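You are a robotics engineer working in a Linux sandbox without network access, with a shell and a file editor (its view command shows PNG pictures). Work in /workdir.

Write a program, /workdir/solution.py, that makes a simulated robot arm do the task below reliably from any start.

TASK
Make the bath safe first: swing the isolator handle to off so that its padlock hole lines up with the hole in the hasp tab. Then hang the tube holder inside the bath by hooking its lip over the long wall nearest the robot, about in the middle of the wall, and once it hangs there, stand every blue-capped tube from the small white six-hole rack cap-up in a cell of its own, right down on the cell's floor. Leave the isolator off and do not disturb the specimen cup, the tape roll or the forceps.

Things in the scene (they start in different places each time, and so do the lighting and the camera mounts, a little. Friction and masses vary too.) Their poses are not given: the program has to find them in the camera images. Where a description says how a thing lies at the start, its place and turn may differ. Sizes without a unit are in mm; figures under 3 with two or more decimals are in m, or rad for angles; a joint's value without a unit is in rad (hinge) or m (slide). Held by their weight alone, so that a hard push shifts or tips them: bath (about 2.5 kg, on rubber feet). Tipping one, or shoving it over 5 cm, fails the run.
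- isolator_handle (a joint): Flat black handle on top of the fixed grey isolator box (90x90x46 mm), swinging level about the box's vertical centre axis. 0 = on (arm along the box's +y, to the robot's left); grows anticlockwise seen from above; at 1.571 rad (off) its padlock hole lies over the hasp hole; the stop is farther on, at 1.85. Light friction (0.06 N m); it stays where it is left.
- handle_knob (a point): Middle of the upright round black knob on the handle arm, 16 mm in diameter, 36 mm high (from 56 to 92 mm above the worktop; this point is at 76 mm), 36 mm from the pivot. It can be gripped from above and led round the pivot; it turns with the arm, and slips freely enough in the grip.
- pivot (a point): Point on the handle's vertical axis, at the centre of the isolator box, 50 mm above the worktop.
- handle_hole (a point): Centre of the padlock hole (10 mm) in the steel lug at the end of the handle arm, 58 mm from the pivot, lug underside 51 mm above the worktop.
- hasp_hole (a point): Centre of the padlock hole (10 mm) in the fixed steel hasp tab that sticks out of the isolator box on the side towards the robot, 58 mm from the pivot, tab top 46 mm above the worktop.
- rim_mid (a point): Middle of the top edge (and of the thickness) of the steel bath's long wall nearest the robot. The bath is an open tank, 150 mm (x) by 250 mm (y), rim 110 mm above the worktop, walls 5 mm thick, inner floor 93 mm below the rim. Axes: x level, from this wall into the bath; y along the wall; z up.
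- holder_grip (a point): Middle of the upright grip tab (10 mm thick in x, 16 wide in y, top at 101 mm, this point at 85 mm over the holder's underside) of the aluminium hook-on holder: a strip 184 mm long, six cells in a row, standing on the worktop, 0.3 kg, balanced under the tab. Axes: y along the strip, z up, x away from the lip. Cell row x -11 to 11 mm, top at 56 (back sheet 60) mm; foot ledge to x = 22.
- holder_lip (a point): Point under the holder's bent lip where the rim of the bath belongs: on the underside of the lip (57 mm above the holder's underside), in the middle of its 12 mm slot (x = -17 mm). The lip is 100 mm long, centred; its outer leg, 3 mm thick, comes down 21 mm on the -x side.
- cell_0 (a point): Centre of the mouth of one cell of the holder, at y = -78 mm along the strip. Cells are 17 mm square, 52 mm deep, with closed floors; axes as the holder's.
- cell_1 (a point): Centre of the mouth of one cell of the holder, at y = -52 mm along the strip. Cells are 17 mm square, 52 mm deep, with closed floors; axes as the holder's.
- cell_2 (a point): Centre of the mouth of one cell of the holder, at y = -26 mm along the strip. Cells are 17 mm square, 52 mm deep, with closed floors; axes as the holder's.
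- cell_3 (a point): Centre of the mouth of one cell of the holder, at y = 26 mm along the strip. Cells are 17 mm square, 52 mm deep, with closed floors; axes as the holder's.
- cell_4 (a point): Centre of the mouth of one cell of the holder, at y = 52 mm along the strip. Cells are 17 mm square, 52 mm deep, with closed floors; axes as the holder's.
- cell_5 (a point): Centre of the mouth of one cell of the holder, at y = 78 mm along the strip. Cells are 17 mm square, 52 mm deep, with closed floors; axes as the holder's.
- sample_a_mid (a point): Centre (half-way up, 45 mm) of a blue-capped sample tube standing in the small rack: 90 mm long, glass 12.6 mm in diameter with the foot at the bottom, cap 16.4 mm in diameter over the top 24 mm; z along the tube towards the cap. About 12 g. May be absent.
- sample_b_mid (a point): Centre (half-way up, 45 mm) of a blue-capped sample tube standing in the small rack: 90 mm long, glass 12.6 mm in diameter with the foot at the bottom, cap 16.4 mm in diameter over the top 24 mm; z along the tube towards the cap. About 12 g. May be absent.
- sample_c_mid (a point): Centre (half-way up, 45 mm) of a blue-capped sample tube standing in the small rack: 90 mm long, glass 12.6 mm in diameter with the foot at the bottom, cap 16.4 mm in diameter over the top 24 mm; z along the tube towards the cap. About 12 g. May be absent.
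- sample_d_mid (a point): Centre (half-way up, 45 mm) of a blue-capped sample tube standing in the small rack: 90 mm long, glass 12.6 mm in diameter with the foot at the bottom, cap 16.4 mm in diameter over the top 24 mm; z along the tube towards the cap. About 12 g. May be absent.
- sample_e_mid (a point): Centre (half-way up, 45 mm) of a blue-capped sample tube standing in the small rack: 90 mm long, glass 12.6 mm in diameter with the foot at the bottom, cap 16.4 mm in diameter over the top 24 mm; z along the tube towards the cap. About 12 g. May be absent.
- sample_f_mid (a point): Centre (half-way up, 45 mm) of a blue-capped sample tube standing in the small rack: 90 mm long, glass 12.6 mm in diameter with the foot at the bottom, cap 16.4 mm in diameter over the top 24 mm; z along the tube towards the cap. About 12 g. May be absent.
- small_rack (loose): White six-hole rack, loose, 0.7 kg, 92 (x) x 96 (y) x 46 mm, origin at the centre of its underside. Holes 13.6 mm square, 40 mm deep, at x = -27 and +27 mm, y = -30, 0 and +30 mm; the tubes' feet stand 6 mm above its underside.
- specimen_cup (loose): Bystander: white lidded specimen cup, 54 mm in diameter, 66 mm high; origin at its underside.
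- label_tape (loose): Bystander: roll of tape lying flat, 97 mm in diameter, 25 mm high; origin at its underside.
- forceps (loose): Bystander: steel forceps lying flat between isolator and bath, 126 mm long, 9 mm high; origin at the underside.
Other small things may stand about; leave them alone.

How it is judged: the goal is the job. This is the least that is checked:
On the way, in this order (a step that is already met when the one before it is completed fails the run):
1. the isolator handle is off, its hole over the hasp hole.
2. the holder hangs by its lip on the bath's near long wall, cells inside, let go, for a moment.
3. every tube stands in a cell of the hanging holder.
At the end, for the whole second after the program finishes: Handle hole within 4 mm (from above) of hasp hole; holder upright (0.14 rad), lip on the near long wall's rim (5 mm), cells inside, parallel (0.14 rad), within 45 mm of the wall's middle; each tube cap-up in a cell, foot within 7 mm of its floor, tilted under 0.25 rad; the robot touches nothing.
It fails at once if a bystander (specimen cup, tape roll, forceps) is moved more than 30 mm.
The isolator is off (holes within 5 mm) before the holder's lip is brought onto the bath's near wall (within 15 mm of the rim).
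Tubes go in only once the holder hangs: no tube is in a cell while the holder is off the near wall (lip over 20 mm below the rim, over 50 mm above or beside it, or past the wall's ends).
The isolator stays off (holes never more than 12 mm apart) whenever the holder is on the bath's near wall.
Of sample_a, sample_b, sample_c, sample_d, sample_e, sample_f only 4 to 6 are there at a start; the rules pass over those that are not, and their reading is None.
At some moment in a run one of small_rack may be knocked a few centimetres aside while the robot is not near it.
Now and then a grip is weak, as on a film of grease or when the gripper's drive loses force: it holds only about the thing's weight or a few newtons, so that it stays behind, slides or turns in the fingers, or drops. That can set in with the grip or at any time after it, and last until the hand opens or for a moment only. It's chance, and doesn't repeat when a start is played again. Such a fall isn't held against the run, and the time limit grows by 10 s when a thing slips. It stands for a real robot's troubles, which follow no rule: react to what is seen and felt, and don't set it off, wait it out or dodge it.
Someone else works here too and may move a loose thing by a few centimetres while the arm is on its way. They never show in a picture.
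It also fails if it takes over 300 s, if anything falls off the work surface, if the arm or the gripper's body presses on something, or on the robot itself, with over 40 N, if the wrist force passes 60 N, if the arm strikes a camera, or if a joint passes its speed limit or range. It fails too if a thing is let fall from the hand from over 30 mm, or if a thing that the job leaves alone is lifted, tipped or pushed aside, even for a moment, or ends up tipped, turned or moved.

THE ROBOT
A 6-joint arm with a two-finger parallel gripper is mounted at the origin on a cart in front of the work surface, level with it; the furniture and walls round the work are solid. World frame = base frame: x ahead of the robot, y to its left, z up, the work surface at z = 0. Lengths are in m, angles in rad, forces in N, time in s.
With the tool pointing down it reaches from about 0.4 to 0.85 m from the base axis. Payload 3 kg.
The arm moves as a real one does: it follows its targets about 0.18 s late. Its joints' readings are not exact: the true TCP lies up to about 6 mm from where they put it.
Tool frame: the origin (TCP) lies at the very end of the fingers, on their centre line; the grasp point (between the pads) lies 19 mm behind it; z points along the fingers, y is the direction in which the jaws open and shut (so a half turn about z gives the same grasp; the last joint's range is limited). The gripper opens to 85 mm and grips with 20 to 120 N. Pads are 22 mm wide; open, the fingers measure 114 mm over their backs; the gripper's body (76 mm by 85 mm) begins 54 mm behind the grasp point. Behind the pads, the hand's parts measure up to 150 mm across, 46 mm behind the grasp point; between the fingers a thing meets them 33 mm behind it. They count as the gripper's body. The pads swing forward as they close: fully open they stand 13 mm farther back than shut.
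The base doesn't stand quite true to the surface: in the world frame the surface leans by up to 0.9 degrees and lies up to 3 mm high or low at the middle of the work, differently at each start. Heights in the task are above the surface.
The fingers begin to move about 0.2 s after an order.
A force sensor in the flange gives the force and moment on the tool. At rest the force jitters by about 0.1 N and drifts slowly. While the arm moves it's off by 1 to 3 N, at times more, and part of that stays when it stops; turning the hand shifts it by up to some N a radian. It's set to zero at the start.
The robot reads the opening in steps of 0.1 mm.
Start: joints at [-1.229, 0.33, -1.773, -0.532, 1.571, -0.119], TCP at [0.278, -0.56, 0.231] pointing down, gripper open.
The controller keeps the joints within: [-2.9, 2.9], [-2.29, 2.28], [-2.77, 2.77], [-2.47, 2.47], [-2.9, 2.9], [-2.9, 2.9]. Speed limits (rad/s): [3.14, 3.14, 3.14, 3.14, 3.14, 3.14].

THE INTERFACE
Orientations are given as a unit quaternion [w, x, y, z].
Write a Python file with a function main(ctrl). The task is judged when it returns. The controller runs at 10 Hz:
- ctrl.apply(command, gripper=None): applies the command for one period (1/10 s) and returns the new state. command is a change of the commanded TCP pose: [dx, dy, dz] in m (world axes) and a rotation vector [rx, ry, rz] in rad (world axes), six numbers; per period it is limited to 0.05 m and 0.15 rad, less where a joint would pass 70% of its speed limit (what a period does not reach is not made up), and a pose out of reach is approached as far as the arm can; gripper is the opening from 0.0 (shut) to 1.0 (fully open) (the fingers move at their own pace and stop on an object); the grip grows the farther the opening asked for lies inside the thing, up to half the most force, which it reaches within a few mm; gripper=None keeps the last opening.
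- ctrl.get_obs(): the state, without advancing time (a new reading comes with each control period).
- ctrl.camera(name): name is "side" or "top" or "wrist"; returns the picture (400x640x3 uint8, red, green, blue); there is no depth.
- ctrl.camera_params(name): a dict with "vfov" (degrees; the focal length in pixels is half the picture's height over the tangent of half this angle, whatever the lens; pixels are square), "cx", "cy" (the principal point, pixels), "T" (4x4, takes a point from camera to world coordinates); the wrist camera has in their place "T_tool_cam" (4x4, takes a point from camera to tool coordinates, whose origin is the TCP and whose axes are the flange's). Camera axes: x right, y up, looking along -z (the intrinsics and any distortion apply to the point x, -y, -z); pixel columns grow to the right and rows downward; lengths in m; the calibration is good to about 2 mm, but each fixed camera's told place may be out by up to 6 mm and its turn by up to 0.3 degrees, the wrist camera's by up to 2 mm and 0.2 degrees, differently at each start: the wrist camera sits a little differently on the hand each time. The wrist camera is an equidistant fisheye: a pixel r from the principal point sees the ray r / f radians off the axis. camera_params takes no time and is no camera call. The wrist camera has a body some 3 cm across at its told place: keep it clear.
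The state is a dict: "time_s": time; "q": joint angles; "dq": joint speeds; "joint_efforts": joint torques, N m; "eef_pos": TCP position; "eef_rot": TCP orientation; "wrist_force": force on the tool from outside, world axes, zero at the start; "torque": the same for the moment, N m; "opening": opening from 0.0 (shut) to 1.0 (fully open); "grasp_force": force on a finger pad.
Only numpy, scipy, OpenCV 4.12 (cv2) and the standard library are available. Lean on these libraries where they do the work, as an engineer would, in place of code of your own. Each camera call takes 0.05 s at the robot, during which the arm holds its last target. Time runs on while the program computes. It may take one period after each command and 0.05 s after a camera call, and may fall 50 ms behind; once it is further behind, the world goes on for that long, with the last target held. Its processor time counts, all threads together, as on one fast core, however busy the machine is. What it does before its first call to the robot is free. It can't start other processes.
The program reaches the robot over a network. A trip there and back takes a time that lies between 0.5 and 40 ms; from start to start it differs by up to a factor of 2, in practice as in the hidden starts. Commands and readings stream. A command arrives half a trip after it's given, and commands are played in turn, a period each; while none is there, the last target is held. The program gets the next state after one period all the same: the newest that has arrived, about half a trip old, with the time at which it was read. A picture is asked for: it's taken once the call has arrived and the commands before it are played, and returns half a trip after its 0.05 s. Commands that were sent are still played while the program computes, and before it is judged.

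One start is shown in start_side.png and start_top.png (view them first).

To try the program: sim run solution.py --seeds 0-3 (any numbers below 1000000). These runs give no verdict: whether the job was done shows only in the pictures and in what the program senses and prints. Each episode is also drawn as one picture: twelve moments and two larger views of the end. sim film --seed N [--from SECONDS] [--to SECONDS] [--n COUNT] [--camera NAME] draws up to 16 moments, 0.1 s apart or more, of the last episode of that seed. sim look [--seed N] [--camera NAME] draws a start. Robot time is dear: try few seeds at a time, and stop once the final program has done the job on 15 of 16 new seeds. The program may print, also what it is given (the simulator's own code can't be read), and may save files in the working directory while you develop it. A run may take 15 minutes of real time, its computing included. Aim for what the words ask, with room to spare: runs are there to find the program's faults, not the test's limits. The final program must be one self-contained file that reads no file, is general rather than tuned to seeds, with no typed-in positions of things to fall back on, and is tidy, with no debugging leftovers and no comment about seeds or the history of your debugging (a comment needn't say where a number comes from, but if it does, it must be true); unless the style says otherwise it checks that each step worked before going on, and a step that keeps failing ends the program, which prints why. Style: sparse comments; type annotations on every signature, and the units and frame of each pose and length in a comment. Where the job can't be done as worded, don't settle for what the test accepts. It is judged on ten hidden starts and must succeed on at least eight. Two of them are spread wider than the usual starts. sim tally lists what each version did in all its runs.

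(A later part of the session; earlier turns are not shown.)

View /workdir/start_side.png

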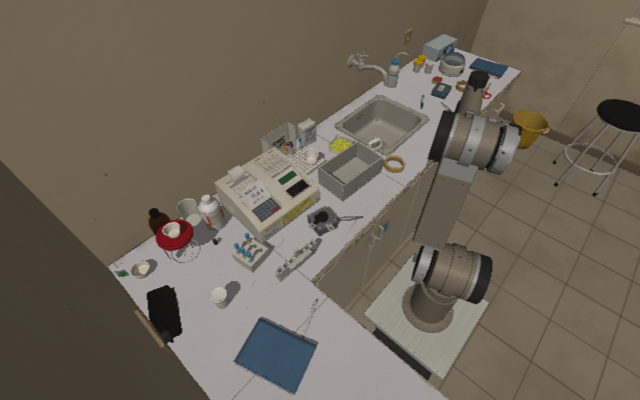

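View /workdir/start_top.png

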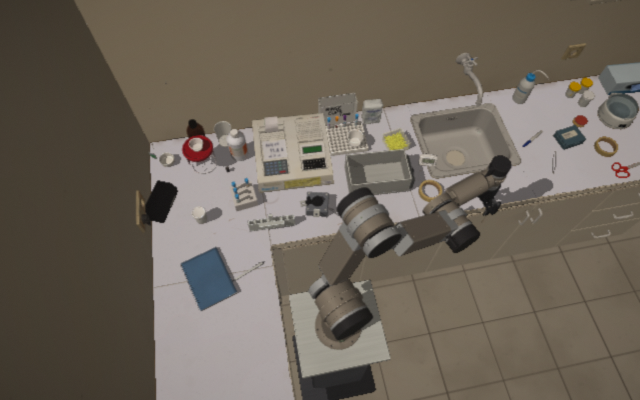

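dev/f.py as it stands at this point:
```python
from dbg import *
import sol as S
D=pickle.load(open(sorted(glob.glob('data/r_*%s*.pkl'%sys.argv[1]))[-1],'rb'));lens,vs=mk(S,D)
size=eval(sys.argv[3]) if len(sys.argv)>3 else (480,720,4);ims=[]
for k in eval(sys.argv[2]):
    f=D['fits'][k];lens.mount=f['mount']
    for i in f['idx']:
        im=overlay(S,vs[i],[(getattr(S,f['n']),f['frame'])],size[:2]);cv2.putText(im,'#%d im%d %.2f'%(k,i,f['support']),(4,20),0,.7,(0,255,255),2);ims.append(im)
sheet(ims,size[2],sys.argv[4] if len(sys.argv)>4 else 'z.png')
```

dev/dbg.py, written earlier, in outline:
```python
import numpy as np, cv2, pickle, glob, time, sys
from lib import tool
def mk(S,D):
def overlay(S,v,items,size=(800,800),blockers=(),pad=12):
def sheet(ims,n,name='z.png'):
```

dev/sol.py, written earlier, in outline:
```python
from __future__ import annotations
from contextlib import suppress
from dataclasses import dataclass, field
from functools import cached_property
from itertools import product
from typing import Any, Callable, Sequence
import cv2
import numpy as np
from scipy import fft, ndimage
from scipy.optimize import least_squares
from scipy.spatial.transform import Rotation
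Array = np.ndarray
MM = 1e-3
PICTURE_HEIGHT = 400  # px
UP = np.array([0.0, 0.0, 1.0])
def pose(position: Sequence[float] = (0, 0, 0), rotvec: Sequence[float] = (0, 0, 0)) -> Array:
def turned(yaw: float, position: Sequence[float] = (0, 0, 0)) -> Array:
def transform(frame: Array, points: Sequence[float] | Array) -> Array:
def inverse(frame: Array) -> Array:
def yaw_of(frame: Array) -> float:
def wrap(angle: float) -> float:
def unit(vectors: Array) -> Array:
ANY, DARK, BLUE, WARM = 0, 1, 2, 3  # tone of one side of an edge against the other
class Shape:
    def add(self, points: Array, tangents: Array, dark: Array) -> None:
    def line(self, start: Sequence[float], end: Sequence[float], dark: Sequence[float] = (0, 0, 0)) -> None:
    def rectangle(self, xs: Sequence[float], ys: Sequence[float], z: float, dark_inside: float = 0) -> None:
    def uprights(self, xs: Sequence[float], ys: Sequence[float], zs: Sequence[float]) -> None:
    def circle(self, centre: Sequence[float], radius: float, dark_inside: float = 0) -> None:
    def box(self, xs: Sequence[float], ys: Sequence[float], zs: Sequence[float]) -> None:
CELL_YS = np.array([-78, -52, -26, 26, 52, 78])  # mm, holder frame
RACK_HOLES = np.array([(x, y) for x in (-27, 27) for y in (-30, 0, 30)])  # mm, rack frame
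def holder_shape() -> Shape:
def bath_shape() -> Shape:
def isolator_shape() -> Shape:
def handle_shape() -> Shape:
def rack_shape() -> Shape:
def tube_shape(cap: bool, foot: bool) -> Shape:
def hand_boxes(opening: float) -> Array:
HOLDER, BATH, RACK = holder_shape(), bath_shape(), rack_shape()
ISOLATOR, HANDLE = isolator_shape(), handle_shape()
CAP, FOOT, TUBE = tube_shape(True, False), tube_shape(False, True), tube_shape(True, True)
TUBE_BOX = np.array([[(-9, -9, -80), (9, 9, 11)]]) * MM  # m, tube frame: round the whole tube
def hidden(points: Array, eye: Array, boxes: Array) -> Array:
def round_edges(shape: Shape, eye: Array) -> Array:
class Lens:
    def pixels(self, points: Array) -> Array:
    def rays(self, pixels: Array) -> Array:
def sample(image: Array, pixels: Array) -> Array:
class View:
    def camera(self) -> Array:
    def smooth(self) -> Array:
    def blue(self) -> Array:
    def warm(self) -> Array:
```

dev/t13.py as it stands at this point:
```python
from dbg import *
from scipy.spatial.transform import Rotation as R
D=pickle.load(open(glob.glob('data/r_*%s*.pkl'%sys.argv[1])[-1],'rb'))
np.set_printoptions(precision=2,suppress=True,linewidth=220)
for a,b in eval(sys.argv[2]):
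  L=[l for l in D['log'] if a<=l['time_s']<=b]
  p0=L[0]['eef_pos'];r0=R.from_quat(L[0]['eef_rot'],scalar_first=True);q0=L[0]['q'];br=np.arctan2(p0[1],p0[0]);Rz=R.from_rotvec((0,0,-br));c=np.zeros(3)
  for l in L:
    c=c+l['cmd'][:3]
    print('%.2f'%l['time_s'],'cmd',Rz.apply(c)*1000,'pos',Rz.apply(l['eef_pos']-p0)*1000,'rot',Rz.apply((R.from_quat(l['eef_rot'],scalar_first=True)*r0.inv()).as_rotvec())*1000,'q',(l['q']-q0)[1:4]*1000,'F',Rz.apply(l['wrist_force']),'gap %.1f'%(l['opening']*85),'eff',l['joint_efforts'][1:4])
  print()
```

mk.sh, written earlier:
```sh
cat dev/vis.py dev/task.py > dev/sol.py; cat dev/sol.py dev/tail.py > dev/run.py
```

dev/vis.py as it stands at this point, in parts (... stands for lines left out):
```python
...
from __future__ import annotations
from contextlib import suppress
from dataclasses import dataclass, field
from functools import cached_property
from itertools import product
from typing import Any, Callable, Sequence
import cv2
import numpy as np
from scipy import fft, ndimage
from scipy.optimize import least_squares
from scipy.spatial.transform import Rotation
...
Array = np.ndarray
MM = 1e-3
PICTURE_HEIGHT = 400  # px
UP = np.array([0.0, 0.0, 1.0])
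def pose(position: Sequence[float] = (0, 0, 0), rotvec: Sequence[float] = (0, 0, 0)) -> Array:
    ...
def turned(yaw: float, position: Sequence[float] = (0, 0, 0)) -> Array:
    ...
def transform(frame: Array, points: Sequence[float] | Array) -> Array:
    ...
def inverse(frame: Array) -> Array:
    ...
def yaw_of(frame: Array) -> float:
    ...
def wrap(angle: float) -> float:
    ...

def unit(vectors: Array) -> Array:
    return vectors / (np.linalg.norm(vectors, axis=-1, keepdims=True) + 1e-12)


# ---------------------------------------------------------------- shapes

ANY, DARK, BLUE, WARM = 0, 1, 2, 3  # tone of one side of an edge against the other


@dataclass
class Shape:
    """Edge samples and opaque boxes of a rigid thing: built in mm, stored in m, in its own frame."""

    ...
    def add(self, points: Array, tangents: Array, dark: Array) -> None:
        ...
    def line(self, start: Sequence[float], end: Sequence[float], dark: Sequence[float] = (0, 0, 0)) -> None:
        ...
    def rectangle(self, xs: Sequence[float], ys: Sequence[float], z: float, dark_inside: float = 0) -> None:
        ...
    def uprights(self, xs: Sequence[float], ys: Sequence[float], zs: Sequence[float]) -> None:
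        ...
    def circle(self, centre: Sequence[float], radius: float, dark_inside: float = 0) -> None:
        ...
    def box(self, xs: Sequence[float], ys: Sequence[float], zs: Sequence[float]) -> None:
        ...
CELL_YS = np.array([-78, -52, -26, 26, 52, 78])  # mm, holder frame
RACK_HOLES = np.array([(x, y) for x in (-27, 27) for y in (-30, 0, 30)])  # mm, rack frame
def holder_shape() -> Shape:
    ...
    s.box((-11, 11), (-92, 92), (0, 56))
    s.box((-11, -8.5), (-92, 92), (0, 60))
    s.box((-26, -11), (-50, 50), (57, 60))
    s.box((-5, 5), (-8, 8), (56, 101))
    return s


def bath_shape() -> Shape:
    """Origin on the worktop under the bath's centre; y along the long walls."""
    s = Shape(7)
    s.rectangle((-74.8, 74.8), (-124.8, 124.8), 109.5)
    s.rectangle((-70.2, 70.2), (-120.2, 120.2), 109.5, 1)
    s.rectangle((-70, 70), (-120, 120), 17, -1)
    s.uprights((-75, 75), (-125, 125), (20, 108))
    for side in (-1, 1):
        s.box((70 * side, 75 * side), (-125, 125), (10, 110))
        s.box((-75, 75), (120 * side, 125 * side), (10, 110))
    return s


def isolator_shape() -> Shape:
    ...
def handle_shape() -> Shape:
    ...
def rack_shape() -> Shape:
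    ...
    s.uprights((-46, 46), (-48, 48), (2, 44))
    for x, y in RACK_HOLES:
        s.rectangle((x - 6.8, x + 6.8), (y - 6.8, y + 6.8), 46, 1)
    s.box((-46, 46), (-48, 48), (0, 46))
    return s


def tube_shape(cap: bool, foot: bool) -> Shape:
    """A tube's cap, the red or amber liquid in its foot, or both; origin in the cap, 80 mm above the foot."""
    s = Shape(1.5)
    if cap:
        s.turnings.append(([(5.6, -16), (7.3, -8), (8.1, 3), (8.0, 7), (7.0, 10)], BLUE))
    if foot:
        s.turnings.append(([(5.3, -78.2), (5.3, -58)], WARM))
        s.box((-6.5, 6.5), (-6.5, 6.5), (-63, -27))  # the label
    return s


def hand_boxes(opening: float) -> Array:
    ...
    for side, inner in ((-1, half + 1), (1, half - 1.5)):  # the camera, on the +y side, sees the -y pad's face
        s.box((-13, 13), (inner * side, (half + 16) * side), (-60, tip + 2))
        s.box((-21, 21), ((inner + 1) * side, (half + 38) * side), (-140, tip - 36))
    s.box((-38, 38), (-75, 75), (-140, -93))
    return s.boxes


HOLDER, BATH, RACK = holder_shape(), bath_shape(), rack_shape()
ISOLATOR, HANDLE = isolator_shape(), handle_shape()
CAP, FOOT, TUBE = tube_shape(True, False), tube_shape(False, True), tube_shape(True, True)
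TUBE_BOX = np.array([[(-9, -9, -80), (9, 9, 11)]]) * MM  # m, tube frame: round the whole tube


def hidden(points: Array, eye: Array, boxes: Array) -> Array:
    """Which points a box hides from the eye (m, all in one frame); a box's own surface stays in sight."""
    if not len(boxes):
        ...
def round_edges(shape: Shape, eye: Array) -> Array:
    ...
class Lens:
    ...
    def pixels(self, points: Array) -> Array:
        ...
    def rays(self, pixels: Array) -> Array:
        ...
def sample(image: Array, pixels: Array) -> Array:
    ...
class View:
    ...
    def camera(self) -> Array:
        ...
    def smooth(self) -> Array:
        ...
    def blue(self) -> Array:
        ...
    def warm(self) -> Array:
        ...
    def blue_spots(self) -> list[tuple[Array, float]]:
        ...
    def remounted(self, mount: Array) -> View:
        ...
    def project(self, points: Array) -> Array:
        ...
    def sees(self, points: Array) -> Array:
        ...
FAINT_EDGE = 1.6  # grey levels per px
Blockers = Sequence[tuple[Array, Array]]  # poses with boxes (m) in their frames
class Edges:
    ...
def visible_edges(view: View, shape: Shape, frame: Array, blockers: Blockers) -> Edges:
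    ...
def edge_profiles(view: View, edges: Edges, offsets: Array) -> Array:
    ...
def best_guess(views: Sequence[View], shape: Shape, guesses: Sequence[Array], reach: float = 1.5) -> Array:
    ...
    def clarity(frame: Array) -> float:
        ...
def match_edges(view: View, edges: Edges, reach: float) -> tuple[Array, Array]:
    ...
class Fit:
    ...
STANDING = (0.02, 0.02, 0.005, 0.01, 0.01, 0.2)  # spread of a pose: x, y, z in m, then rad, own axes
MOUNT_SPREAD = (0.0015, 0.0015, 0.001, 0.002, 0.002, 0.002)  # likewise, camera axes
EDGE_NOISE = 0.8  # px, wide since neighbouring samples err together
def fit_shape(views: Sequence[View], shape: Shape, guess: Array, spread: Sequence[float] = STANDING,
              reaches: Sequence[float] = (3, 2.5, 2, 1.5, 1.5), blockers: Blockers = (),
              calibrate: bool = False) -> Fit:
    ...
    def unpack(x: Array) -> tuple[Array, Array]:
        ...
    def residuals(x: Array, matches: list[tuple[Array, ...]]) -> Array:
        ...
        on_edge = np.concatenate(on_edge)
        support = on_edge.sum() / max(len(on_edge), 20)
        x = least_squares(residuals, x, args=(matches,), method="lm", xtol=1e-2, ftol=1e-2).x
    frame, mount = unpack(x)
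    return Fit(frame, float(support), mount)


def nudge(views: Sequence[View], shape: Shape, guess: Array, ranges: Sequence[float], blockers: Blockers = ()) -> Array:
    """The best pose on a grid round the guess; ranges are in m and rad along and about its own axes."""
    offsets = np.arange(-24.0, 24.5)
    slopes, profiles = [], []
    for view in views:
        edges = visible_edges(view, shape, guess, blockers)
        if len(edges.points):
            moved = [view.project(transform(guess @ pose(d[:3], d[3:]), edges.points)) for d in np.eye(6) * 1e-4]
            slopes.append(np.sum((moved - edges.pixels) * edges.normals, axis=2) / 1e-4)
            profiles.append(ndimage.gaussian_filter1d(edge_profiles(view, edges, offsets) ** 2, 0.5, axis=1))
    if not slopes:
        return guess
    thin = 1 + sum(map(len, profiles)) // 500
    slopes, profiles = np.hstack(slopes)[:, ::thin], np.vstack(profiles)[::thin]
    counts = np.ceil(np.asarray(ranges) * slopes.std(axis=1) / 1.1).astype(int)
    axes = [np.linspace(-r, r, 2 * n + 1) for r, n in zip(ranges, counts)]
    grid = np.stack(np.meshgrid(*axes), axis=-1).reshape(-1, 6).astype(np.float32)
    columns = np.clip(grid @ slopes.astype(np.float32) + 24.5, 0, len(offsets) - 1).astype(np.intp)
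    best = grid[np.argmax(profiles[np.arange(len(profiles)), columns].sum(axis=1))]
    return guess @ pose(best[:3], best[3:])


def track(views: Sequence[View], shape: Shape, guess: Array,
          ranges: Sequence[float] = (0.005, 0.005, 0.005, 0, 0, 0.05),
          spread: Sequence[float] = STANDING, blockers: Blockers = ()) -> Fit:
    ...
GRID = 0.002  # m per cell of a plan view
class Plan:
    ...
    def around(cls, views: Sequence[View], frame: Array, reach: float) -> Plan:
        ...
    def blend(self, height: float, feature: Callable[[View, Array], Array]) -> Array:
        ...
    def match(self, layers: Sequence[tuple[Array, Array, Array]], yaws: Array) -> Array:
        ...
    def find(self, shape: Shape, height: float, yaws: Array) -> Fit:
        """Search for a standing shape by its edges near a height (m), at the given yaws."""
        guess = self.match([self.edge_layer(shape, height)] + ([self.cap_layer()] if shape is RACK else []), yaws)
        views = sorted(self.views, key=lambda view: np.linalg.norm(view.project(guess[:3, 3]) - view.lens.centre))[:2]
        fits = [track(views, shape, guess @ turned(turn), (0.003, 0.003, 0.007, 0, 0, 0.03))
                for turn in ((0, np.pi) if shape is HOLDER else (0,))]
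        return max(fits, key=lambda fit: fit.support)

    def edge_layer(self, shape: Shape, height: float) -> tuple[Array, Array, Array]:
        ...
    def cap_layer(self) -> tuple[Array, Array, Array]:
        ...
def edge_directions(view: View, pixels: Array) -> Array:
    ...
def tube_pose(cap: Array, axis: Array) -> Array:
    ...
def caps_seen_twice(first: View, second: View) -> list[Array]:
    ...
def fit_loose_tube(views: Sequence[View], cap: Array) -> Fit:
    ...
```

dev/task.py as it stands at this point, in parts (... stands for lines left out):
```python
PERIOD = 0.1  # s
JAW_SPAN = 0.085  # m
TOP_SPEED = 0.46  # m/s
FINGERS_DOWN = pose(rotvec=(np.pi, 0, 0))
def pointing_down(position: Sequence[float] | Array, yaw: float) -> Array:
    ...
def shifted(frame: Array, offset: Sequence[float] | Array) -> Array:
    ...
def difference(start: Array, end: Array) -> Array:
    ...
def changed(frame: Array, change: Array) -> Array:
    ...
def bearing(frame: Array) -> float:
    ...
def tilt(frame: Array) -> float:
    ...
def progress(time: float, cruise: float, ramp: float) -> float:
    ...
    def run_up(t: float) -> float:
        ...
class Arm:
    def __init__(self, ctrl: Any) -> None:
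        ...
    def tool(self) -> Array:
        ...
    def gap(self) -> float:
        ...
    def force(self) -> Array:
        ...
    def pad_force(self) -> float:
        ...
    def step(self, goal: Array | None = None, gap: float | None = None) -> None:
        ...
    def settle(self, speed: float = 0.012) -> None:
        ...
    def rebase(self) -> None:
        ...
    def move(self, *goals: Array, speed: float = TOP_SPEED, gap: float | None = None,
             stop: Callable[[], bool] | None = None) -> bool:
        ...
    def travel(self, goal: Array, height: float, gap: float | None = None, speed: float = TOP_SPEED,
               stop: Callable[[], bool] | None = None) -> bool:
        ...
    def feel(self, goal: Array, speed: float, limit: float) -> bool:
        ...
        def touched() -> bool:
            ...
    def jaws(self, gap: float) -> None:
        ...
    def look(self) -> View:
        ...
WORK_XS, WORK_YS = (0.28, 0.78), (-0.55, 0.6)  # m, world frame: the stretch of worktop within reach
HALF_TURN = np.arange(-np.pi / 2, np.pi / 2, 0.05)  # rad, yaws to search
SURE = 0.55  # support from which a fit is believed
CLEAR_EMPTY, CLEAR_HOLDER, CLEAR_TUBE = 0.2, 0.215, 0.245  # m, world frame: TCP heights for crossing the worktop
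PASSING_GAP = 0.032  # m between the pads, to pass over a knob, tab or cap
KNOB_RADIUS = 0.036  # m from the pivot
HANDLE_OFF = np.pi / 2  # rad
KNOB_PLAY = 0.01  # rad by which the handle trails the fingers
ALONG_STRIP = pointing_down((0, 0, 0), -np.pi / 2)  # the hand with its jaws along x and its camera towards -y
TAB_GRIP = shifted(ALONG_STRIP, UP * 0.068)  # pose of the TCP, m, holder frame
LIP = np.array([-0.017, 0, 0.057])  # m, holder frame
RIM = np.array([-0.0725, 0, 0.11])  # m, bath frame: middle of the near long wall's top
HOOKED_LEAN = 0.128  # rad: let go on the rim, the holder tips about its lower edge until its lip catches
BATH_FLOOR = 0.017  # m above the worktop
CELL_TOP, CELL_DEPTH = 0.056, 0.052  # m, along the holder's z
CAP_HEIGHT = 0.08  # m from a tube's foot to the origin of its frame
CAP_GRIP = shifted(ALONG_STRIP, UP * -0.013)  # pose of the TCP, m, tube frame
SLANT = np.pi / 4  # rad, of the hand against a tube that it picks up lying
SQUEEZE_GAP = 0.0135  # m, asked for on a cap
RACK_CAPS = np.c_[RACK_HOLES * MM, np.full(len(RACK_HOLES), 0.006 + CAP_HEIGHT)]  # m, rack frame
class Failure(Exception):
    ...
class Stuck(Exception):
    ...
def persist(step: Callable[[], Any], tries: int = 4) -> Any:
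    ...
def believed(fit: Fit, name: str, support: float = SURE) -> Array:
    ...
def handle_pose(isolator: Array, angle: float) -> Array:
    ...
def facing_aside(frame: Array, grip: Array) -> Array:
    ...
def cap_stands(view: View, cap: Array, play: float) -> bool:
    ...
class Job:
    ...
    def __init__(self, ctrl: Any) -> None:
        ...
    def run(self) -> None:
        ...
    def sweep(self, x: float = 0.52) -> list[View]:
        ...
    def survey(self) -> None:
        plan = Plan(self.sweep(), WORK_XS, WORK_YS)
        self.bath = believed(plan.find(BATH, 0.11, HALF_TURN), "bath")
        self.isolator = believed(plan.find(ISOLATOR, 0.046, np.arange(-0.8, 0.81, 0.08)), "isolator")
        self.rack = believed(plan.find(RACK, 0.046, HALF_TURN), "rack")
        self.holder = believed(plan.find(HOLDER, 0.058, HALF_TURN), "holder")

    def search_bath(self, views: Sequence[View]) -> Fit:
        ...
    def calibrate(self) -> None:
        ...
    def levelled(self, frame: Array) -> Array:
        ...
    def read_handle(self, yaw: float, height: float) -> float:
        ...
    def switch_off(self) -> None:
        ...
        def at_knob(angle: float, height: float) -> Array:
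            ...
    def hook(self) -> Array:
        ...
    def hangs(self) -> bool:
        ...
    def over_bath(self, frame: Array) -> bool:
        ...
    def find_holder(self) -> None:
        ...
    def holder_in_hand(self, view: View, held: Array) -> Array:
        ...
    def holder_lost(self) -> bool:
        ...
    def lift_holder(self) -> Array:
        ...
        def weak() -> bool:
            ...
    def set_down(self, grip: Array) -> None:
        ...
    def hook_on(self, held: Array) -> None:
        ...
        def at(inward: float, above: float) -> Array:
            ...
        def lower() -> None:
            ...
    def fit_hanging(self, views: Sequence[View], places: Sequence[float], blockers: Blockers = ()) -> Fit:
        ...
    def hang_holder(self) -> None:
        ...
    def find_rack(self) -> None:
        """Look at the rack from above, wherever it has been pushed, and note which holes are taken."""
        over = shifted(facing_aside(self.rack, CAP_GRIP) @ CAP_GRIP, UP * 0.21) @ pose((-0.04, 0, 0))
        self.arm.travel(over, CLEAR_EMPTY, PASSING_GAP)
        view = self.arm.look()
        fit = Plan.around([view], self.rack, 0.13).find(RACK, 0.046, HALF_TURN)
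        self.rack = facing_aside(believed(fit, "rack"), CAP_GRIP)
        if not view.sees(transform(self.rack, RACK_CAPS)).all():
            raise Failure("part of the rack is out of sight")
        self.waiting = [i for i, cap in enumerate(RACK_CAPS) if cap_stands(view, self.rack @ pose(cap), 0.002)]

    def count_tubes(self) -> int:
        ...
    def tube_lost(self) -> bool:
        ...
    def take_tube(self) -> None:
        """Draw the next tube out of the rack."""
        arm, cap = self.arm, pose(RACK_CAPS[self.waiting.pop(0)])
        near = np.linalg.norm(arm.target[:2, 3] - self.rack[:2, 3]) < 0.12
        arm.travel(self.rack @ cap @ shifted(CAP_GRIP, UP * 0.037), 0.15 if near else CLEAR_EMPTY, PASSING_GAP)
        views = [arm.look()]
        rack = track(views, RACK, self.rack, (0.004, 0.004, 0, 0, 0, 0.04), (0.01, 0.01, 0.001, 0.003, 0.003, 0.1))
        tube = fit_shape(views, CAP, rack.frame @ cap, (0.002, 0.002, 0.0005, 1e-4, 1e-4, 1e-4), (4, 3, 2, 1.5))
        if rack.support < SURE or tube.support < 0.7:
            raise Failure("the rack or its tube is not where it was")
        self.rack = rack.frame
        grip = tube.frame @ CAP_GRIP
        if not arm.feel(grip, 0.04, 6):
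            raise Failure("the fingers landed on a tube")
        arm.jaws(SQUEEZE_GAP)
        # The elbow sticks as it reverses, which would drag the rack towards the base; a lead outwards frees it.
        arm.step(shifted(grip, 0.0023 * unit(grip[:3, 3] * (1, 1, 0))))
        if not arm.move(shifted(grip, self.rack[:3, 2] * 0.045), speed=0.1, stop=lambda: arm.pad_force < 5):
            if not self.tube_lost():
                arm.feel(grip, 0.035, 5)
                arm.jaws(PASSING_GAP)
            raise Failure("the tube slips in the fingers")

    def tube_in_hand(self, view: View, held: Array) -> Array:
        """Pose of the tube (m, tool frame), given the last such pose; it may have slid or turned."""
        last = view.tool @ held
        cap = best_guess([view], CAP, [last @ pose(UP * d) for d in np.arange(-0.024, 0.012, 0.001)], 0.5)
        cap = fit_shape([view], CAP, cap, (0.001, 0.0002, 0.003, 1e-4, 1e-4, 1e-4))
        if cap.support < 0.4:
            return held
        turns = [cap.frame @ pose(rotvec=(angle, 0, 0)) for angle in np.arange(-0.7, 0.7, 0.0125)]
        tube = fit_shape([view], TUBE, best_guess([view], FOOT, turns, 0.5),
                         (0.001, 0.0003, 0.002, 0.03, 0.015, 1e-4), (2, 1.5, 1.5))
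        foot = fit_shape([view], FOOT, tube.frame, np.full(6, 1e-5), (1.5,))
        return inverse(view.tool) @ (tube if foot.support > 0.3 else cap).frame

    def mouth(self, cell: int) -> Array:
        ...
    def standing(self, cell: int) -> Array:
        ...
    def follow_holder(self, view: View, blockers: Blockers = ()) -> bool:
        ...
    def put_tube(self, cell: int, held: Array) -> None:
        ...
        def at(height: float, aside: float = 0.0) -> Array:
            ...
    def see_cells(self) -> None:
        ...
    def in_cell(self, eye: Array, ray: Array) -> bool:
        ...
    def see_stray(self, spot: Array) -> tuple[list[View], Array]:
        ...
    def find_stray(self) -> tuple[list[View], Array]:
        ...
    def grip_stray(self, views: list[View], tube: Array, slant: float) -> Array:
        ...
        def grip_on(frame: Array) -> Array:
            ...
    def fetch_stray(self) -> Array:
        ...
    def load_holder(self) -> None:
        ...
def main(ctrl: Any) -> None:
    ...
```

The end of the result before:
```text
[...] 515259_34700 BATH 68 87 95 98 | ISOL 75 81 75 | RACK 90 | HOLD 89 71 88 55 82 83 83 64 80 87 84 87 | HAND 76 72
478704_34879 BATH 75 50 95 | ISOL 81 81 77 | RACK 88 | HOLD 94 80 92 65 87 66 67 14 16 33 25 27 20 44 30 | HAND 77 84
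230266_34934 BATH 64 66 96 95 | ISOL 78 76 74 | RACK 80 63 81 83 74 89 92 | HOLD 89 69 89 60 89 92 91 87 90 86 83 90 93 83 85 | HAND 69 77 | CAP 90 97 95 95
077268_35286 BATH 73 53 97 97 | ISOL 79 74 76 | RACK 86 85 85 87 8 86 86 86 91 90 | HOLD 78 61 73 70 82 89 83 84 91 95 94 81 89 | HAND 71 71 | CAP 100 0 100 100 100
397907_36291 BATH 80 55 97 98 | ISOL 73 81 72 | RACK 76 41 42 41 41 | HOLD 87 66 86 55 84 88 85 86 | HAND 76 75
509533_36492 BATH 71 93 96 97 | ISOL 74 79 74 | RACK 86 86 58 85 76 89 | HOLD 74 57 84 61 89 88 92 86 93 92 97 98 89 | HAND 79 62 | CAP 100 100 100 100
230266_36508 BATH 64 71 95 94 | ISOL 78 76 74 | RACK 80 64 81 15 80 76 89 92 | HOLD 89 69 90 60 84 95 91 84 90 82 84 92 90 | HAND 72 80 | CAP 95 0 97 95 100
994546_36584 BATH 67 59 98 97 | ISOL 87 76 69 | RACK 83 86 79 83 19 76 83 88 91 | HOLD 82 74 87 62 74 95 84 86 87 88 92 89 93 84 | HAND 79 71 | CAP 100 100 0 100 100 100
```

```bash
cd /workdir && grep -E "HOLDER" data/r_077268_35286.txt | head -8; python3 dev/f.py 077268_35286 "[3,4,11,12,13]" "(270,700,7)" z2.png;  python3 dev/f.py 994546_36584 "[3,4,11,12,13]" "(270,700,7)" z.png
```

View /workdir/z2.png

```text
6.6 #3 HOLDER [2, 3] [481.5 311.0 4.0 | 0.010 0.009 0.049] 0.78 
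6.6 #4 HOLDER [2, 3] [481.9 311.0 4.0 | -0.009 -0.004 -3.092] 0.62 
30.0 #11 HOLDER [9] [479.6 310.5 5.4 | 0.003 -0.001 0.043] 0.74 
30.0 #12 HOLDER [9] [480.1 310.6 5.2 | -0.003 -0.004 -3.091] 0.70 
31.3 #13 HOLDER [10] [480.4 310.2 5.5 | 0.003 -0.003 0.050] 0.83 
34.4 #14 HOLDER [11] [479.7 309.8 20.4 | -0.000 -0.004 0.055] 0.90 
39.1 #15 HOLDER [12] [529.6 -267.2 135.5 | -0.000 0.005 -0.164] 0.84 
46.1 #17 HOLDER [13, 14] [523.4 -266.6 52.5 | -0.003 0.122 -0.166] 0.84
```

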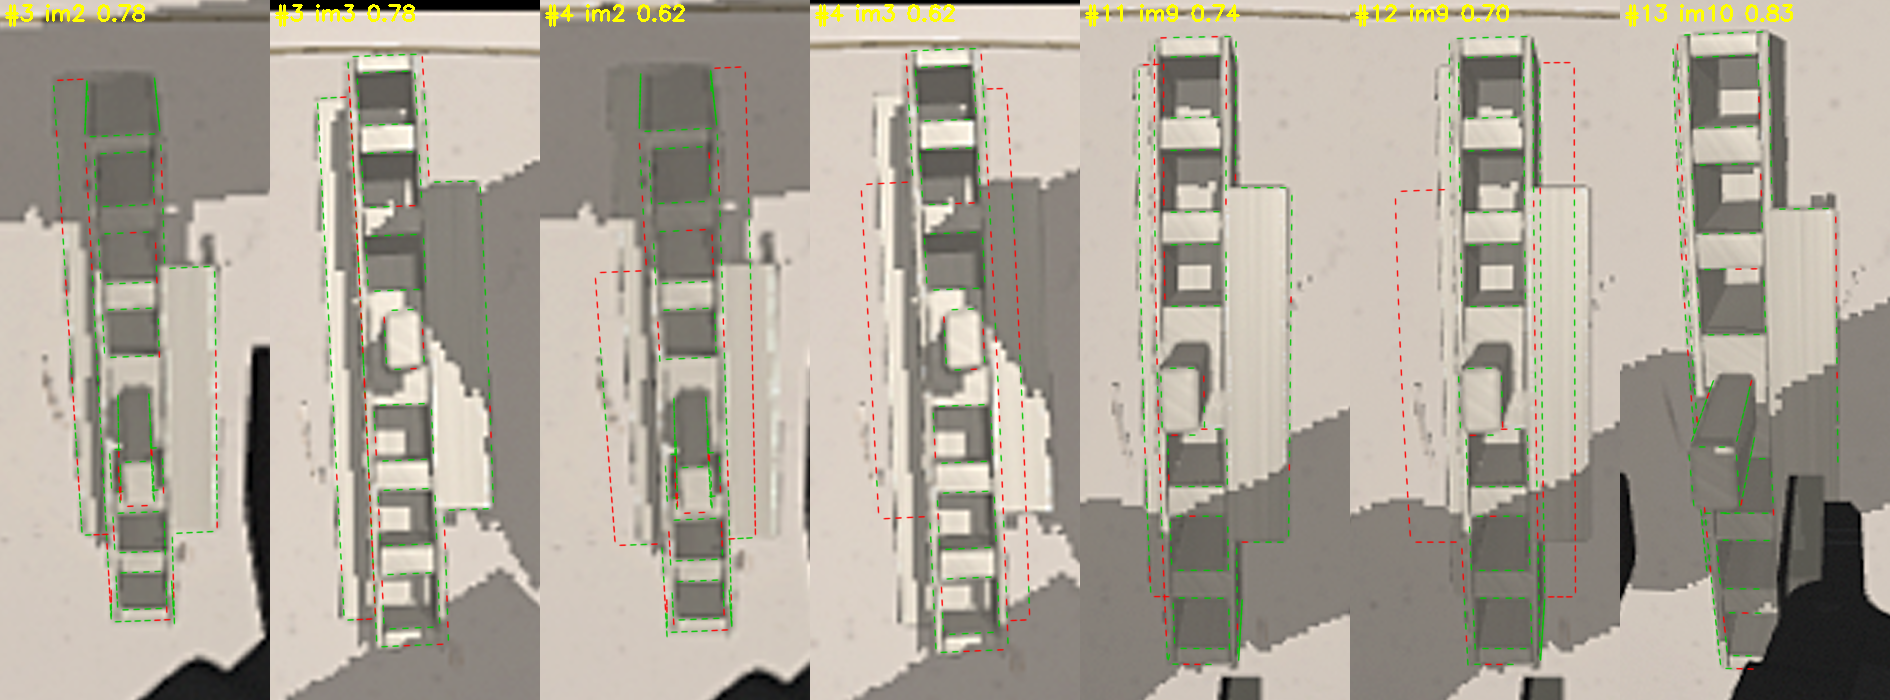

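```bash
cd /workdir && cat > dev/t20.py <<'E'
from dbg import *
import sol as S
def sup(views,shape,frame): return S.fit_shape(views,shape,frame,np.full(6,1e-5),(1.5,)).support
LIP=S.Shape(2)
for side in(-1,1): LIP.line((-26,50*side,60),(-12,50*side,60))
LIP.step=6;LIP.line((-26,-50,60),(-26,50,60));LIP.boxes=S.HOLDER.boxes
H=S.Shape(2)
for x,y in S.RACK_HOLES:
    H.rectangle((x-6.8,x+6.8),(y-6.8,y+6.8),46,1);H.box((x-8,x+8),(y-8,y+8),(68,96))
seen=set()
for fn in sorted(glob.glob('data/r_*.pkl'),key=lambda f:f[-9:]):
    if int(fn[-9:-4])<27400: continue
    D=pickle.load(open(fn,'rb'));lens,vs=mk(S,D);F=D['fits'];o=[];r=[]
    for k,f in enumerate(F):
        if not f['idx'] or max(f['idx'])>=len(vs): continue
        lens.mount=f['mount'];V=[vs[i] for i in f['idx']]
        if f['n']=='HOLDER' and k+1<len(F) and F[k+1]['n']=='HOLDER' and F[k+1]['idx']==f['idx'] and abs(S.wrap(S.yaw_of(f['frame'])-S.yaw_of(F[k+1]['frame'])))>2.5 and len(o)<3:
            o.append('%d/%d lip %d/%d'%(100*f['support'],100*F[k+1]['support'],100*sup(V,LIP,f['frame']),100*sup(V,LIP,F[k+1]['frame'])))
        if f['n']=='RACK': r.append('%d:%d'%(100*f['support'],100*sup(V,H,f['frame'])))
    print(fn[7:-4],' | '.join(o),'   RACK',' '.join(r))
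E
python3 dev/t20.py
```

```text
400383_27476 80/62 lip 91/15 | 90/50 lip 90/3    RACK 78:81 77:87 71:58 68:60
975494_27613 81/62 lip 66/48 | 87/53 lip 90/19    RACK 70:88 71:77 68:90 75:82 77:96 78:83 77:62
380940_27627 88/62 lip 85/0 | 90/55 lip 93/3    RACK 85:94 78:94 78:87 85:83 81:82 85:86 83:96 88:84
336343_27650 90/72 lip 95/45 | 86/63 lip 93/3    RACK 90:93 86:96 83:88 20:15 84:100 84:85 86:87 90:84 90:84
975494_28016 81/62 lip 66/48 | 84/52 lip 83/12    RACK 70:88
336343_28018 90/72 lip 95/45 | 84/61 lip 96/3    RACK 90:93
380940_28692 88/62 lip 85/0 | 90/59 lip 90/3    RACK 85:94 75:93 76:83 85:85 83:100 88:85
117011_28846 86/68 lip 65/42 | 89/63 lip 93/0    RACK 61:94 67:92 73:89 71:96 65:70 74:81 77:81 75:98 73:82
261749_28897 81/66 lip 84/40 | 85/53 lip 96/12    RACK 82:88 80:96 66:90 75:96 76:83 68:87 71:69 79:85 82:70
515259_34700 89/71 lip 88/25 | 88/55 lip 96/3 | 83/64 lip 75/0    RACK 90:88
478704_34879 94/80 lip 94/46 | 92/65 lip 93/6 | 14/16 lip 9/3    RACK 88:92
230266_34934 89/69 lip 91/29 | 89/60 lip 87/16    RACK 80:91 63:95 81:71 83:84 74:75 89:86 92:96
077268_35286 78/61 lip 91/17 | 73/70 lip 87/0    RACK 86:88 85:89 85:84 87:89 8:10 86:85 86:85 86:69 91:88 90:64
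397907_36291 87/66 lip 80/45 | 86/55 lip 64/16    RACK 76:88 41:95 42:95 41:93 41:93
509533_36492 74/57 lip 81/17 | 84/61 lip 87/3    RACK 86:90 86:98 58:81 85:76 76:90 89:76
230266_36508 89/69 lip 91/29 | 90/60 lip 87/12    RACK 80:91 64:93 81:74 15:9 80:87 76:76 89:89 92:98
994546_36584 82/74 lip 100/57 | 87/62 lip 83/9    RACK 83:89 86:96 79:90 83:78 19:5 76:71 83:74 88:70 91:82
```

```bash
cd /workdir && cat > dev/edit.py <<'E'
def edit(fn,pairs):
    s=open(fn).read()
    for a,b in pairs:
        assert s.count(a)==1,(a,s.count(a))
        s=s.replace(a,b)
    open(fn,'w').write(s)
E
PYTHONPATH=dev python3 - <<'E'
from edit import edit
edit('dev/vis.py',[
('''ANY, DARK, BLUE, WARM = 0, 1, 2, 3  # tone of one side of an edge against the other''','''DARK, BLUE, WARM = 1, 2, 3  # tone of one side of an edge against the other; 0 stands for any'''),
('''def bath_shape() -> Shape:''','''def lip_shape() -> Shape:
    """The outline of the holder's lip, which tells its back from its front; frame as the holder's."""
    s = Shape(2, boxes=holder_shape().boxes)
    for y in (-50, 50):
        s.line((-26, y, 60), (-12, y, 60))
    s.step = 6
    s.line((-26, -50, 60), (-26, 50, 60))
    return s


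def bath_shape() -> Shape:'''),
('''def tube_shape(cap''','''def holes_shape() -> Shape:
    """The rack's holes, which show even where its white outline does not; frame as the rack's."""
    s = Shape(2)
    for x, y in RACK_HOLES:
        s.rectangle((x - 6.8, x + 6.8), (y - 6.8, y + 6.8), 46, 1)
        s.box((x - 8, x + 8), (y - 8, y + 8), (68, 96))  # a cap, which may be there
    return s


def tube_shape(cap'''),
('''HOLDER, BATH, RACK = holder_shape(), bath_shape(), rack_shape()
ISOLATOR, HANDLE = isolator_shape(), handle_shape()
''','''HOLDER, HOLDER_LIP, RACK, HOLES = holder_shape(), lip_shape(), rack_shape(), holes_shape()
BATH, ISOLATOR, HANDLE = bath_shape(), isolator_shape(), handle_shape()
'''),
('''def nudge(views''','''def support_at(views: Sequence[View], shape: Shape, frame: Array) -> float:
    return fit_shape(views, shape, frame, np.full(6, 1e-5), (1.5,)).support


def nudge(views'''),
('''        fits = [track(views, shape, guess @ turned(turn), (0.003, 0.003, 0.007, 0, 0, 0.03))
                for turn in ((0, np.pi) if shape is HOLDER else (0,))]
        return max(fits, key=lambda fit: fit.support)
''','''        ranges = (0.003, 0.003, 0.007, 0, 0, 0.03)
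        fit = track(views, shape, guess, ranges)
        if shape is HOLDER:
            other = track(views, shape, guess @ turned(np.pi), ranges)
            fit = max(fit, other, key=lambda f: f.support + support_at(views, HOLDER_LIP, f.frame))
        if shape is RACK:
            fit.support = max(fit.support, support_at(views, HOLES, fit.frame))
        return fit
'''),
])
edit('dev/task.py',[
('''        foot = fit_shape([view], FOOT, tube.frame, np.full(6, 1e-5), (1.5,))
        return inverse(view.tool) @ (tube if foot.support > 0.3 else cap).frame
''','''        return inverse(view.tool) @ (tube if support_at([view], FOOT, tube.frame) > 0.3 else cap).frame
'''),
('''        if rack.support < SURE or tube.support < 0.7:''','''        if max(rack.support, support_at(views, HOLES, rack.frame)) < 0.45 or tube.support < 0.7:'''),
('''        over = shifted(facing_aside(self.rack, CAP_GRIP) @ CAP_GRIP, UP * 0.21) @ pose((-0.04, 0, 0))
        self.arm.travel(over, CLEAR_EMPTY, PASSING_GAP)
        view = self.arm.look()
        fit = Plan.around([view], self.rack, 0.13).find(RACK, 0.046, HALF_TURN)
        self.rack = facing_aside(believed(fit, "rack"), CAP_GRIP)
''','''        over, views = facing_aside(self.rack, CAP_GRIP) @ CAP_GRIP, []
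        for back, height in ((0.04, 0.21), (0.12, 0.27)):
            self.arm.travel(over @ pose((-back, 0, -height)), CLEAR_EMPTY, PASSING_GAP)
            views.append(self.arm.look())
            fit = Plan.around(views, self.rack, 0.13).find(RACK, 0.046, HALF_TURN)
            if fit.support >= SURE:
                break
        self.rack, view = facing_aside(believed(fit, "rack"), CAP_GRIP), views[0]
'''),
('''        plan = Plan(self.sweep(), WORK_XS, WORK_YS)
        self.bath = believed(plan.find(BATH, 0.11, HALF_TURN), "bath")
        self.isolator = believed(plan.find(ISOLATOR, 0.046, np.arange(-0.8, 0.81, 0.08)), "isolator")
        self.rack = believed(plan.find(RACK, 0.046, HALF_TURN), "rack")
        self.holder = believed(plan.find(HOLDER, 0.058, HALF_TURN), "holder")
''','''        """Find everything roughly; each thing is looked at more closely before it is handled."""
        plan, support = Plan(self.sweep(), WORK_XS, WORK_YS), 0.45
        self.bath = believed(plan.find(BATH, 0.11, HALF_TURN), "bath", support)
        self.isolator = believed(plan.find(ISOLATOR, 0.046, np.arange(-0.8, 0.81, 0.08)), "isolator", support)
        self.rack = believed(plan.find(RACK, 0.046, HALF_TURN), "rack", support)
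        self.holder = believed(plan.find(HOLDER, 0.058, HALF_TURN), "holder", support)
'''),
])
E
sh dev/mk.sh; grep -n "feel True" data/r_509533_36492.txt | sed -n 5,12p; python3 dev/t13.py 509533_36492 "[(62.2,63.9),(75.2,76.8)]"; python3 dev/t13.py 994546_36584 "[(90.2,92)]"
```

```text
39:49.9 feel True peak 1.1/6 left [-0.024 -0.176 -0.351]
44:56.0 feel True peak 1.3/4 left [ 0.107 -0.458 -0.226]
45:57.4 feel True peak 1.3/6 left [ 0.024 -0.565 -0.416]
48:62.4 feel True peak 0.8/6 left [ 0.14  -0.525 -0.351]
53:68.8 feel True peak 1.8/4 left [ 0.117 -0.455 -0.212]
54:70.2 feel True peak 1.6/6 left [ 0.027 -0.542 -0.415]
57:75.3 feel True peak 1.3/6 left [ 0.138 -0.578 -0.337]
62:82.0 feel True peak 2.2/4 left [ 0.085 -0.016  0.077]
62.28 cmd [0. 0. 0.] pos [0. 0. 0.] rot [0. 0. 0.] q [0. 0. 0.] F [ 0.22 -0.22  0.2 ] gap 31.9 eff [-18.41   2.35 -13.29]
62.38 cmd [0. 0. 0.] pos [-0.01 -0.02 -0.43] rot [-0.21 -0.06 -0.08] q [ 0.95 -0.19 -1.22] F [-0.32 -0.13  0.15] gap 31.9 eff [-18.2    2.26 -13.29]
62.48 cmd [0. 0. 0.] pos [-0.01 -0.06 -0.56] rot [-0.35 -0.11 -0.13] q [ 1.28 -0.25 -1.68] F [ 0.2  -0.23  0.53] gap 31.9 eff [-18.11   2.22 -13.29]
62.58 cmd [0. 0. 0.] pos [-0.02 -0.06 -0.63] rot [-0.41 -0.11 -0.12] q [ 1.4  -0.3  -1.85] F [0.19 0.09 0.25] gap 31.9 eff [-18.08   2.22 -13.29]
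62.68 cmd [0. 0. 0.] pos [-0.01 -0.08 -0.64] rot [-0.47 -0.1  -0.12] q [ 1.45 -0.27 -1.88] F [ 0.19 -0.01  0.2 ] gap 22.4 eff [-18.07   2.16 -13.3 ]
62.78 cmd [0. 0. 0.] pos [ 0.12 -0.08 -0.51] rot [-0.52 -0.65 -0.12] q [ 1.45 -0.26 -2.41] F [-0.39  0.21  2.7 ] gap 14.6 eff [-17.94   2.1  -12.43]
62.88 cmd [0. 0. 0.] pos [ 0.12 -0.09 -0.51] rot [-0.53 -0.66 -0.12] q [ 1.45 -0.26 -2.42] F [-0.31  0.01  3.38] gap 14.6 eff [-17.82   2.04 -12.11]
62.98 cmd [ 2.3 -0.   0. ] pos [ 0.11 -0.08 -0.52] rot [-0.53 -0.63 -0.13] q [ 1.46 -0.27 -2.41] F [-0.31  0.11  3.08] gap 14.6 eff [-13.8    5.71 -11.03]
63.08 cmd [2.26 0.   0.7 ] pos [ 0.13 -0.09 -0.72] rot [-0.52 -0.52 -0.14] q [ 1.92 -0.14 -2.63] F [-0.62  0.22 19.49] gap 14.6 eff [-7.08 20.06 -7.09]
63.18 cmd [2.03 0.02 4.66] pos [ 0.14 -0.08 -0.75] rot [-0.53 -0.51 -0.1 ] q [ 1.99 -0.11 -2.66] F [-0.31  0.17 21.18] gap 14.6 eff [-14.58  27.5   -2.48]
63.28 cmd [ 1.56  0.06 12.57] pos [ 0.27 -0.1  -0.65] rot [-0.51 -0.62 -0.12] q [ 2.03  0.33 -2.36] F [-0.97  0.48 14.86] gap 14.6 eff [-59.53  28.6    6.57]
63.38 cmd [ 0.98  0.12 22.46] pos [-1.28  0.   -0.23] rot [ 0.22  6.32 -0.21] q [-2.48  0.84  9.63] F [ 0.62 -0.62 -1.5 ] gap 14.6 eff [-85.68  29.79   2.4 ]
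63.48 cmd [ 0.4   0.17 32.35] pos [-2.28 -0.    6.17] rot [ 0.62  9.83 -0.38] q [-18.7    1.97  30.5 ] F [ 0.4  -0.17 -1.18] gap 14.6 eff [-84.14  35.61   2.59]
63.58 cmd [-0.06  0.21 40.3 ] pos [-1.25 -0.1  17.7 ] rot [ 0.24  6.14 -0.38] q [-41.35   6.42  53.9 ] F [-1.28  0.82 -1.51] gap 14.6 eff [-79.94  35.45   2.4 ]
63.68 cmd [-0.3   0.23 44.28] pos [-0.8  -0.16 28.27] rot [-0.04  3.55 -0.39] q [-62.6   10.23  76.36] F [-1.77  0.2   1.2 ] gap 14.6 eff [-77.59  35.72   1.94]
63.78 cmd [-0.34  0.24 45.  ] pos [-0.55 -0.02 36.26] rot [-0.26  1.56 -0.16] q [-78.51  13.35  93.39] F [-0.59  0.   -0.72] gap 14.6 eff [-75.77  35.66   1.71]
63.88 cmd [-0.34  0.24 45.  ] pos [-0.34  0.44 40.98] rot [-0.43  0.12 -0.45] q [-87.63  15.39 103.1 ] F [ 0.11  0.55 -0.92] gap 14.6 eff [-75.02  35.06   2.11]

75.27 cmd [0. 0. 0.] pos [0. 0. 0.] rot [0. 0. 0.] q [0. 0. 0.] F [0.11 0.08 0.41] gap 31.9 eff [-21.14   3.4  -13.29]
75.37 cmd [0. 0. 0.] pos [ 0.   -0.   -0.12] rot [-0.01 -0.05  0.09] q [ 0.25 -0.06 -0.37] F [-0.    0.08  0.59] gap 31.9 eff [-21.06   3.36 -13.29]
75.47 cmd [0. 0. 0.] pos [-0.    0.01 -0.19] rot [-0.01 -0.02  0.19] q [ 0.38 -0.08 -0.48] F [-0.24 -0.34  0.22] gap 31.9 eff [-21.03   3.36 -13.29]
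75.57 cmd [0. 0. 0.] pos [-0.    0.01 -0.2 ] rot [-0.   -0.03  0.18] q [ 0.41 -0.08 -0.52] F [ 0.07 -0.17  0.25] gap 22.4 eff [-21.03   3.31 -13.29]
75.67 cmd [0. 0. 0.] pos [ 0.04  0.   -0.14] rot [-0.01 -0.19  0.19] q [ 0.38 -0.04 -0.61] F [-0.41 -0.2   7.97] gap 14.6 eff [-20.95   3.25 -13.28]
75.77 cmd [0. 0. 0.] pos [ 0.05  0.01 -0.13] rot [-0.03 -0.21  0.2 ] q [ 0.37 -0.02 -0.6 ] F [-0.4   0.08  7.91] gap 14.6 eff [-20.93   3.25 -13.29]
75.87 cmd [ 2.3 -0.   0. ] pos [ 0.05  0.01 -0.14] rot [-0.04 -0.19  0.21] q [ 0.38 -0.02 -0.6 ] F [-0.48  0.28  7.89] gap 14.6 eff [-16.81   7.12 -12.54]
75.97 cmd [2.26 0.   0.7 ] pos [ 0.06 -0.   -0.29] rot [-0.02 -0.13  0.19] q [ 0.72  0.08 -0.77] F [-0.48  0.07 20.34] gap 14.6 eff [-9.13 21.47 -8.89]
76.07 cmd [2.02 0.02 4.66] pos [ 0.08 -0.   -0.31] rot [-0.02 -0.11  0.19] q [ 0.8   0.15 -0.77] F [-1.08  0.08 21.65] gap 14.6 eff [-15.    27.22  -4.38]
76.17 cmd [ 1.55  0.06 12.57] pos [ 0.24 -0.01 -0.19] rot [-0.03 -0.37  0.2 ] q [ 0.86  0.6  -0.63] F [-1.74  0.49 12.14] gap 14.6 eff [-56.38  30.51   5.43]
76.27 cmd [ 0.97  0.11 22.46] pos [-1.02  0.1   0.13] rot [0.53 5.36 0.18] q [-2.47  1.08  8.93] F [ 3.5  -0.16 -1.12] gap 14.6 eff [-88.5   31.33   2.95]
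76.37 cmd [ 0.38  0.16 32.35] pos [-2.17  0.12  6.2 ] rot [1.01 9.64 0.02] q [-17.1    2.21  29.  ] F [ 0.21  0.11 -1.59] gap 14.6 eff [-88.14  36.95   2.51]
76.47 cmd [-0.09  0.2  40.29] pos [-1.14  0.01 17.91] rot [0.64 5.95 0.02] q [-38.21   6.69  50.89] F [-0.94  0.53 -1.55] gap 14.6 eff [-83.33  36.34   2.48]
76.57 cmd [-0.33  0.22 44.28] pos [-0.85 -0.   28.46] rot [0.43 3.8  0.05] q [-58.02  10.24  72.08] F [-2.03  0.31 -0.89] gap 14.6 eff [-81.73  37.25   1.7 ]
76.67 cmd [-0.37  0.23 45.  ] pos [-0.6  -0.04 36.56] rot [0.22 1.74 0.03] q [-72.84  13.26  87.85] F [-2.61  0.53 -1.42] gap 14.6 eff [-79.77  37.11   1.53]
76.77 cmd [-0.37  0.23 45.  ] pos [-0.37 -0.07 41.34] rot [0.02 0.24 0.03] q [-81.33  15.28  96.86] F [ 1.04  0.22 -0.19] gap 14.6 eff [-78.98  36.1    2.14]

90.24 cmd [0. 0. 0.] pos [0. 0. 0.] rot [0. 0. 0.] q [0. 0. 0.] F [ 0.17 -0.32  0.22] gap 31.9 eff [-13.95   1.08 -13.29]
90.34 cmd [0. 0. 0.] pos [ 0.01  0.   -0.37] rot [-0.03 -0.12  0.01] q [ 0.95 -0.18 -1.26] F [ 0.04 -0.07  0.64] gap 31.9 eff [-13.76   1.   -13.29]
90.44 cmd [0. 0. 0.] pos [ 0.01  0.02 -0.5 ] rot [-0.03 -0.17  0.05] q [ 1.29 -0.25 -1.72] F [ 0.41 -0.26  0.49] gap 31.9 eff [-13.67   0.97 -13.29]
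90.54 cmd [0. 0. 0.] pos [ 0.03  0.02 -0.53] rot [-0.04 -0.24  0.04] q [ 1.42 -0.25 -1.91] F [ 0.04 -0.22  0.51] gap 31.9 eff [-13.64   0.97 -13.3 ]
90.64 cmd [0. 0. 0.] pos [ 0.01  0.03 -0.57] rot [-0.03 -0.19  0.05] q [ 1.47 -0.28 -1.94] F [ 0.22 -0.11  0.51] gap 21.3 eff [-13.63   0.96 -13.31]
90.74 cmd [0. 0. 0.] pos [ 0.12  0.01 -0.45] rot [-0.09 -0.64  0.06] q [ 1.46 -0.26 -2.37] F [-1.92 -0.26  4.65] gap 14.6 eff [-13.51   0.93 -12.59]
90.84 cmd [0. 0. 0.] pos [ 0.09 -0.19 -0.46] rot [-0.97 -0.53  0.02] q [ 1.47 -0.28 -2.39] F [-1.32  0.37  4.01] gap 14.6 eff [-13.41   0.9  -12.33]
90.94 cmd [ 2.3 -0.   0. ] pos [ 0.09 -0.18 -0.45] rot [-0.96 -0.54  0.06] q [ 1.46 -0.26 -2.38] F [-1.34  0.47  3.99] gap 14.6 eff [ -8.73   5.31 -11.15]
91.04 cmd [ 2.26 -0.    0.7 ] pos [ 0.11 -0.19 -0.65] rot [-0.97 -0.4   0.05] q [ 1.94 -0.14 -2.59] F [-1.66 -0.09 19.78] gap 14.6 eff [-3.5  18.63 -7.35]
91.14 cmd [ 2.04 -0.    4.66] pos [ 0.1  -0.2  -0.66] rot [-0.95 -0.39  0.01] q [ 1.96 -0.14 -2.6 ] F [-1.72 -0.12 20.89] gap 14.6 eff [-15.73  25.35  -2.18]
91.24 cmd [ 1.6  -0.01 12.58] pos [ 0.1  -0.2  -0.66] rot [-0.95 -0.16  0.02] q [ 1.91  0.04 -2.15] F [-1.48  0.26 20.62] gap 14.6 eff [-65.12  26.07   8.17]
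91.34 cmd [ 1.05 -0.02 22.47] pos [-1.81  0.02  0.35] rot [0.01 7.8  0.03] q [-5.43  0.44 13.61] F [ 1.49 -0.63 -1.93] gap 14.6 eff [-81.67  32.86   2.88]
91.44 cmd [ 0.5  -0.02 32.36] pos [-2.   -0.15  8.15] rot [-0.69  8.96  0.02] q [-25.16   3.33  37.3 ] F [-0.   -1.06 -0.51] gap 14.6 eff [-77.46  33.79   2.79]
91.54 cmd [ 0.06 -0.03 40.3 ] pos [-1.06 -0.27 19.33] rot [-1.12  5.64  0.01] q [-50.02   8.31  63.8 ] F [-1.24 -0.44 -0.13] gap 14.6 eff [-74.74  34.62   2.25]
91.64 cmd [-0.17 -0.03 44.29] pos [-0.6  -0.31 29.55] rot [-1.43  3.09  0.03] q [-73.    12.77  88.67] F [-0.95 -0.31  0.07] gap 14.6 eff [-71.73  34.59   1.97]
91.74 cmd [-0.21 -0.03 45.  ] pos [-0.41 -0.34 37.06] rot [-1.64  1.39  0.01] q [-89.86  16.21 107.26] F [-1.15 -0.35 -0.8 ] gap 14.6 eff [-69.85  34.73   1.64]
91.84 cmd [-0.21 -0.03 45.  ] pos [-0.21 -0.37 41.42] rot [-1.8   0.09  0.01] q [-99.31  18.46 117.64] F [-0.17  0.52  0.18] gap 14.6 eff [-69.19  33.98   2.11]
91.94 cmd [-0.21 -0.03 47.11] pos [-0.27 -0.36 43.31] rot [-1.79  0.06  0.04] q [-103.69   19.47  123.  ] F [ 0.08 -0.18 -0.56] gap 14.6 eff [-71.1   34.78   2.16]
```

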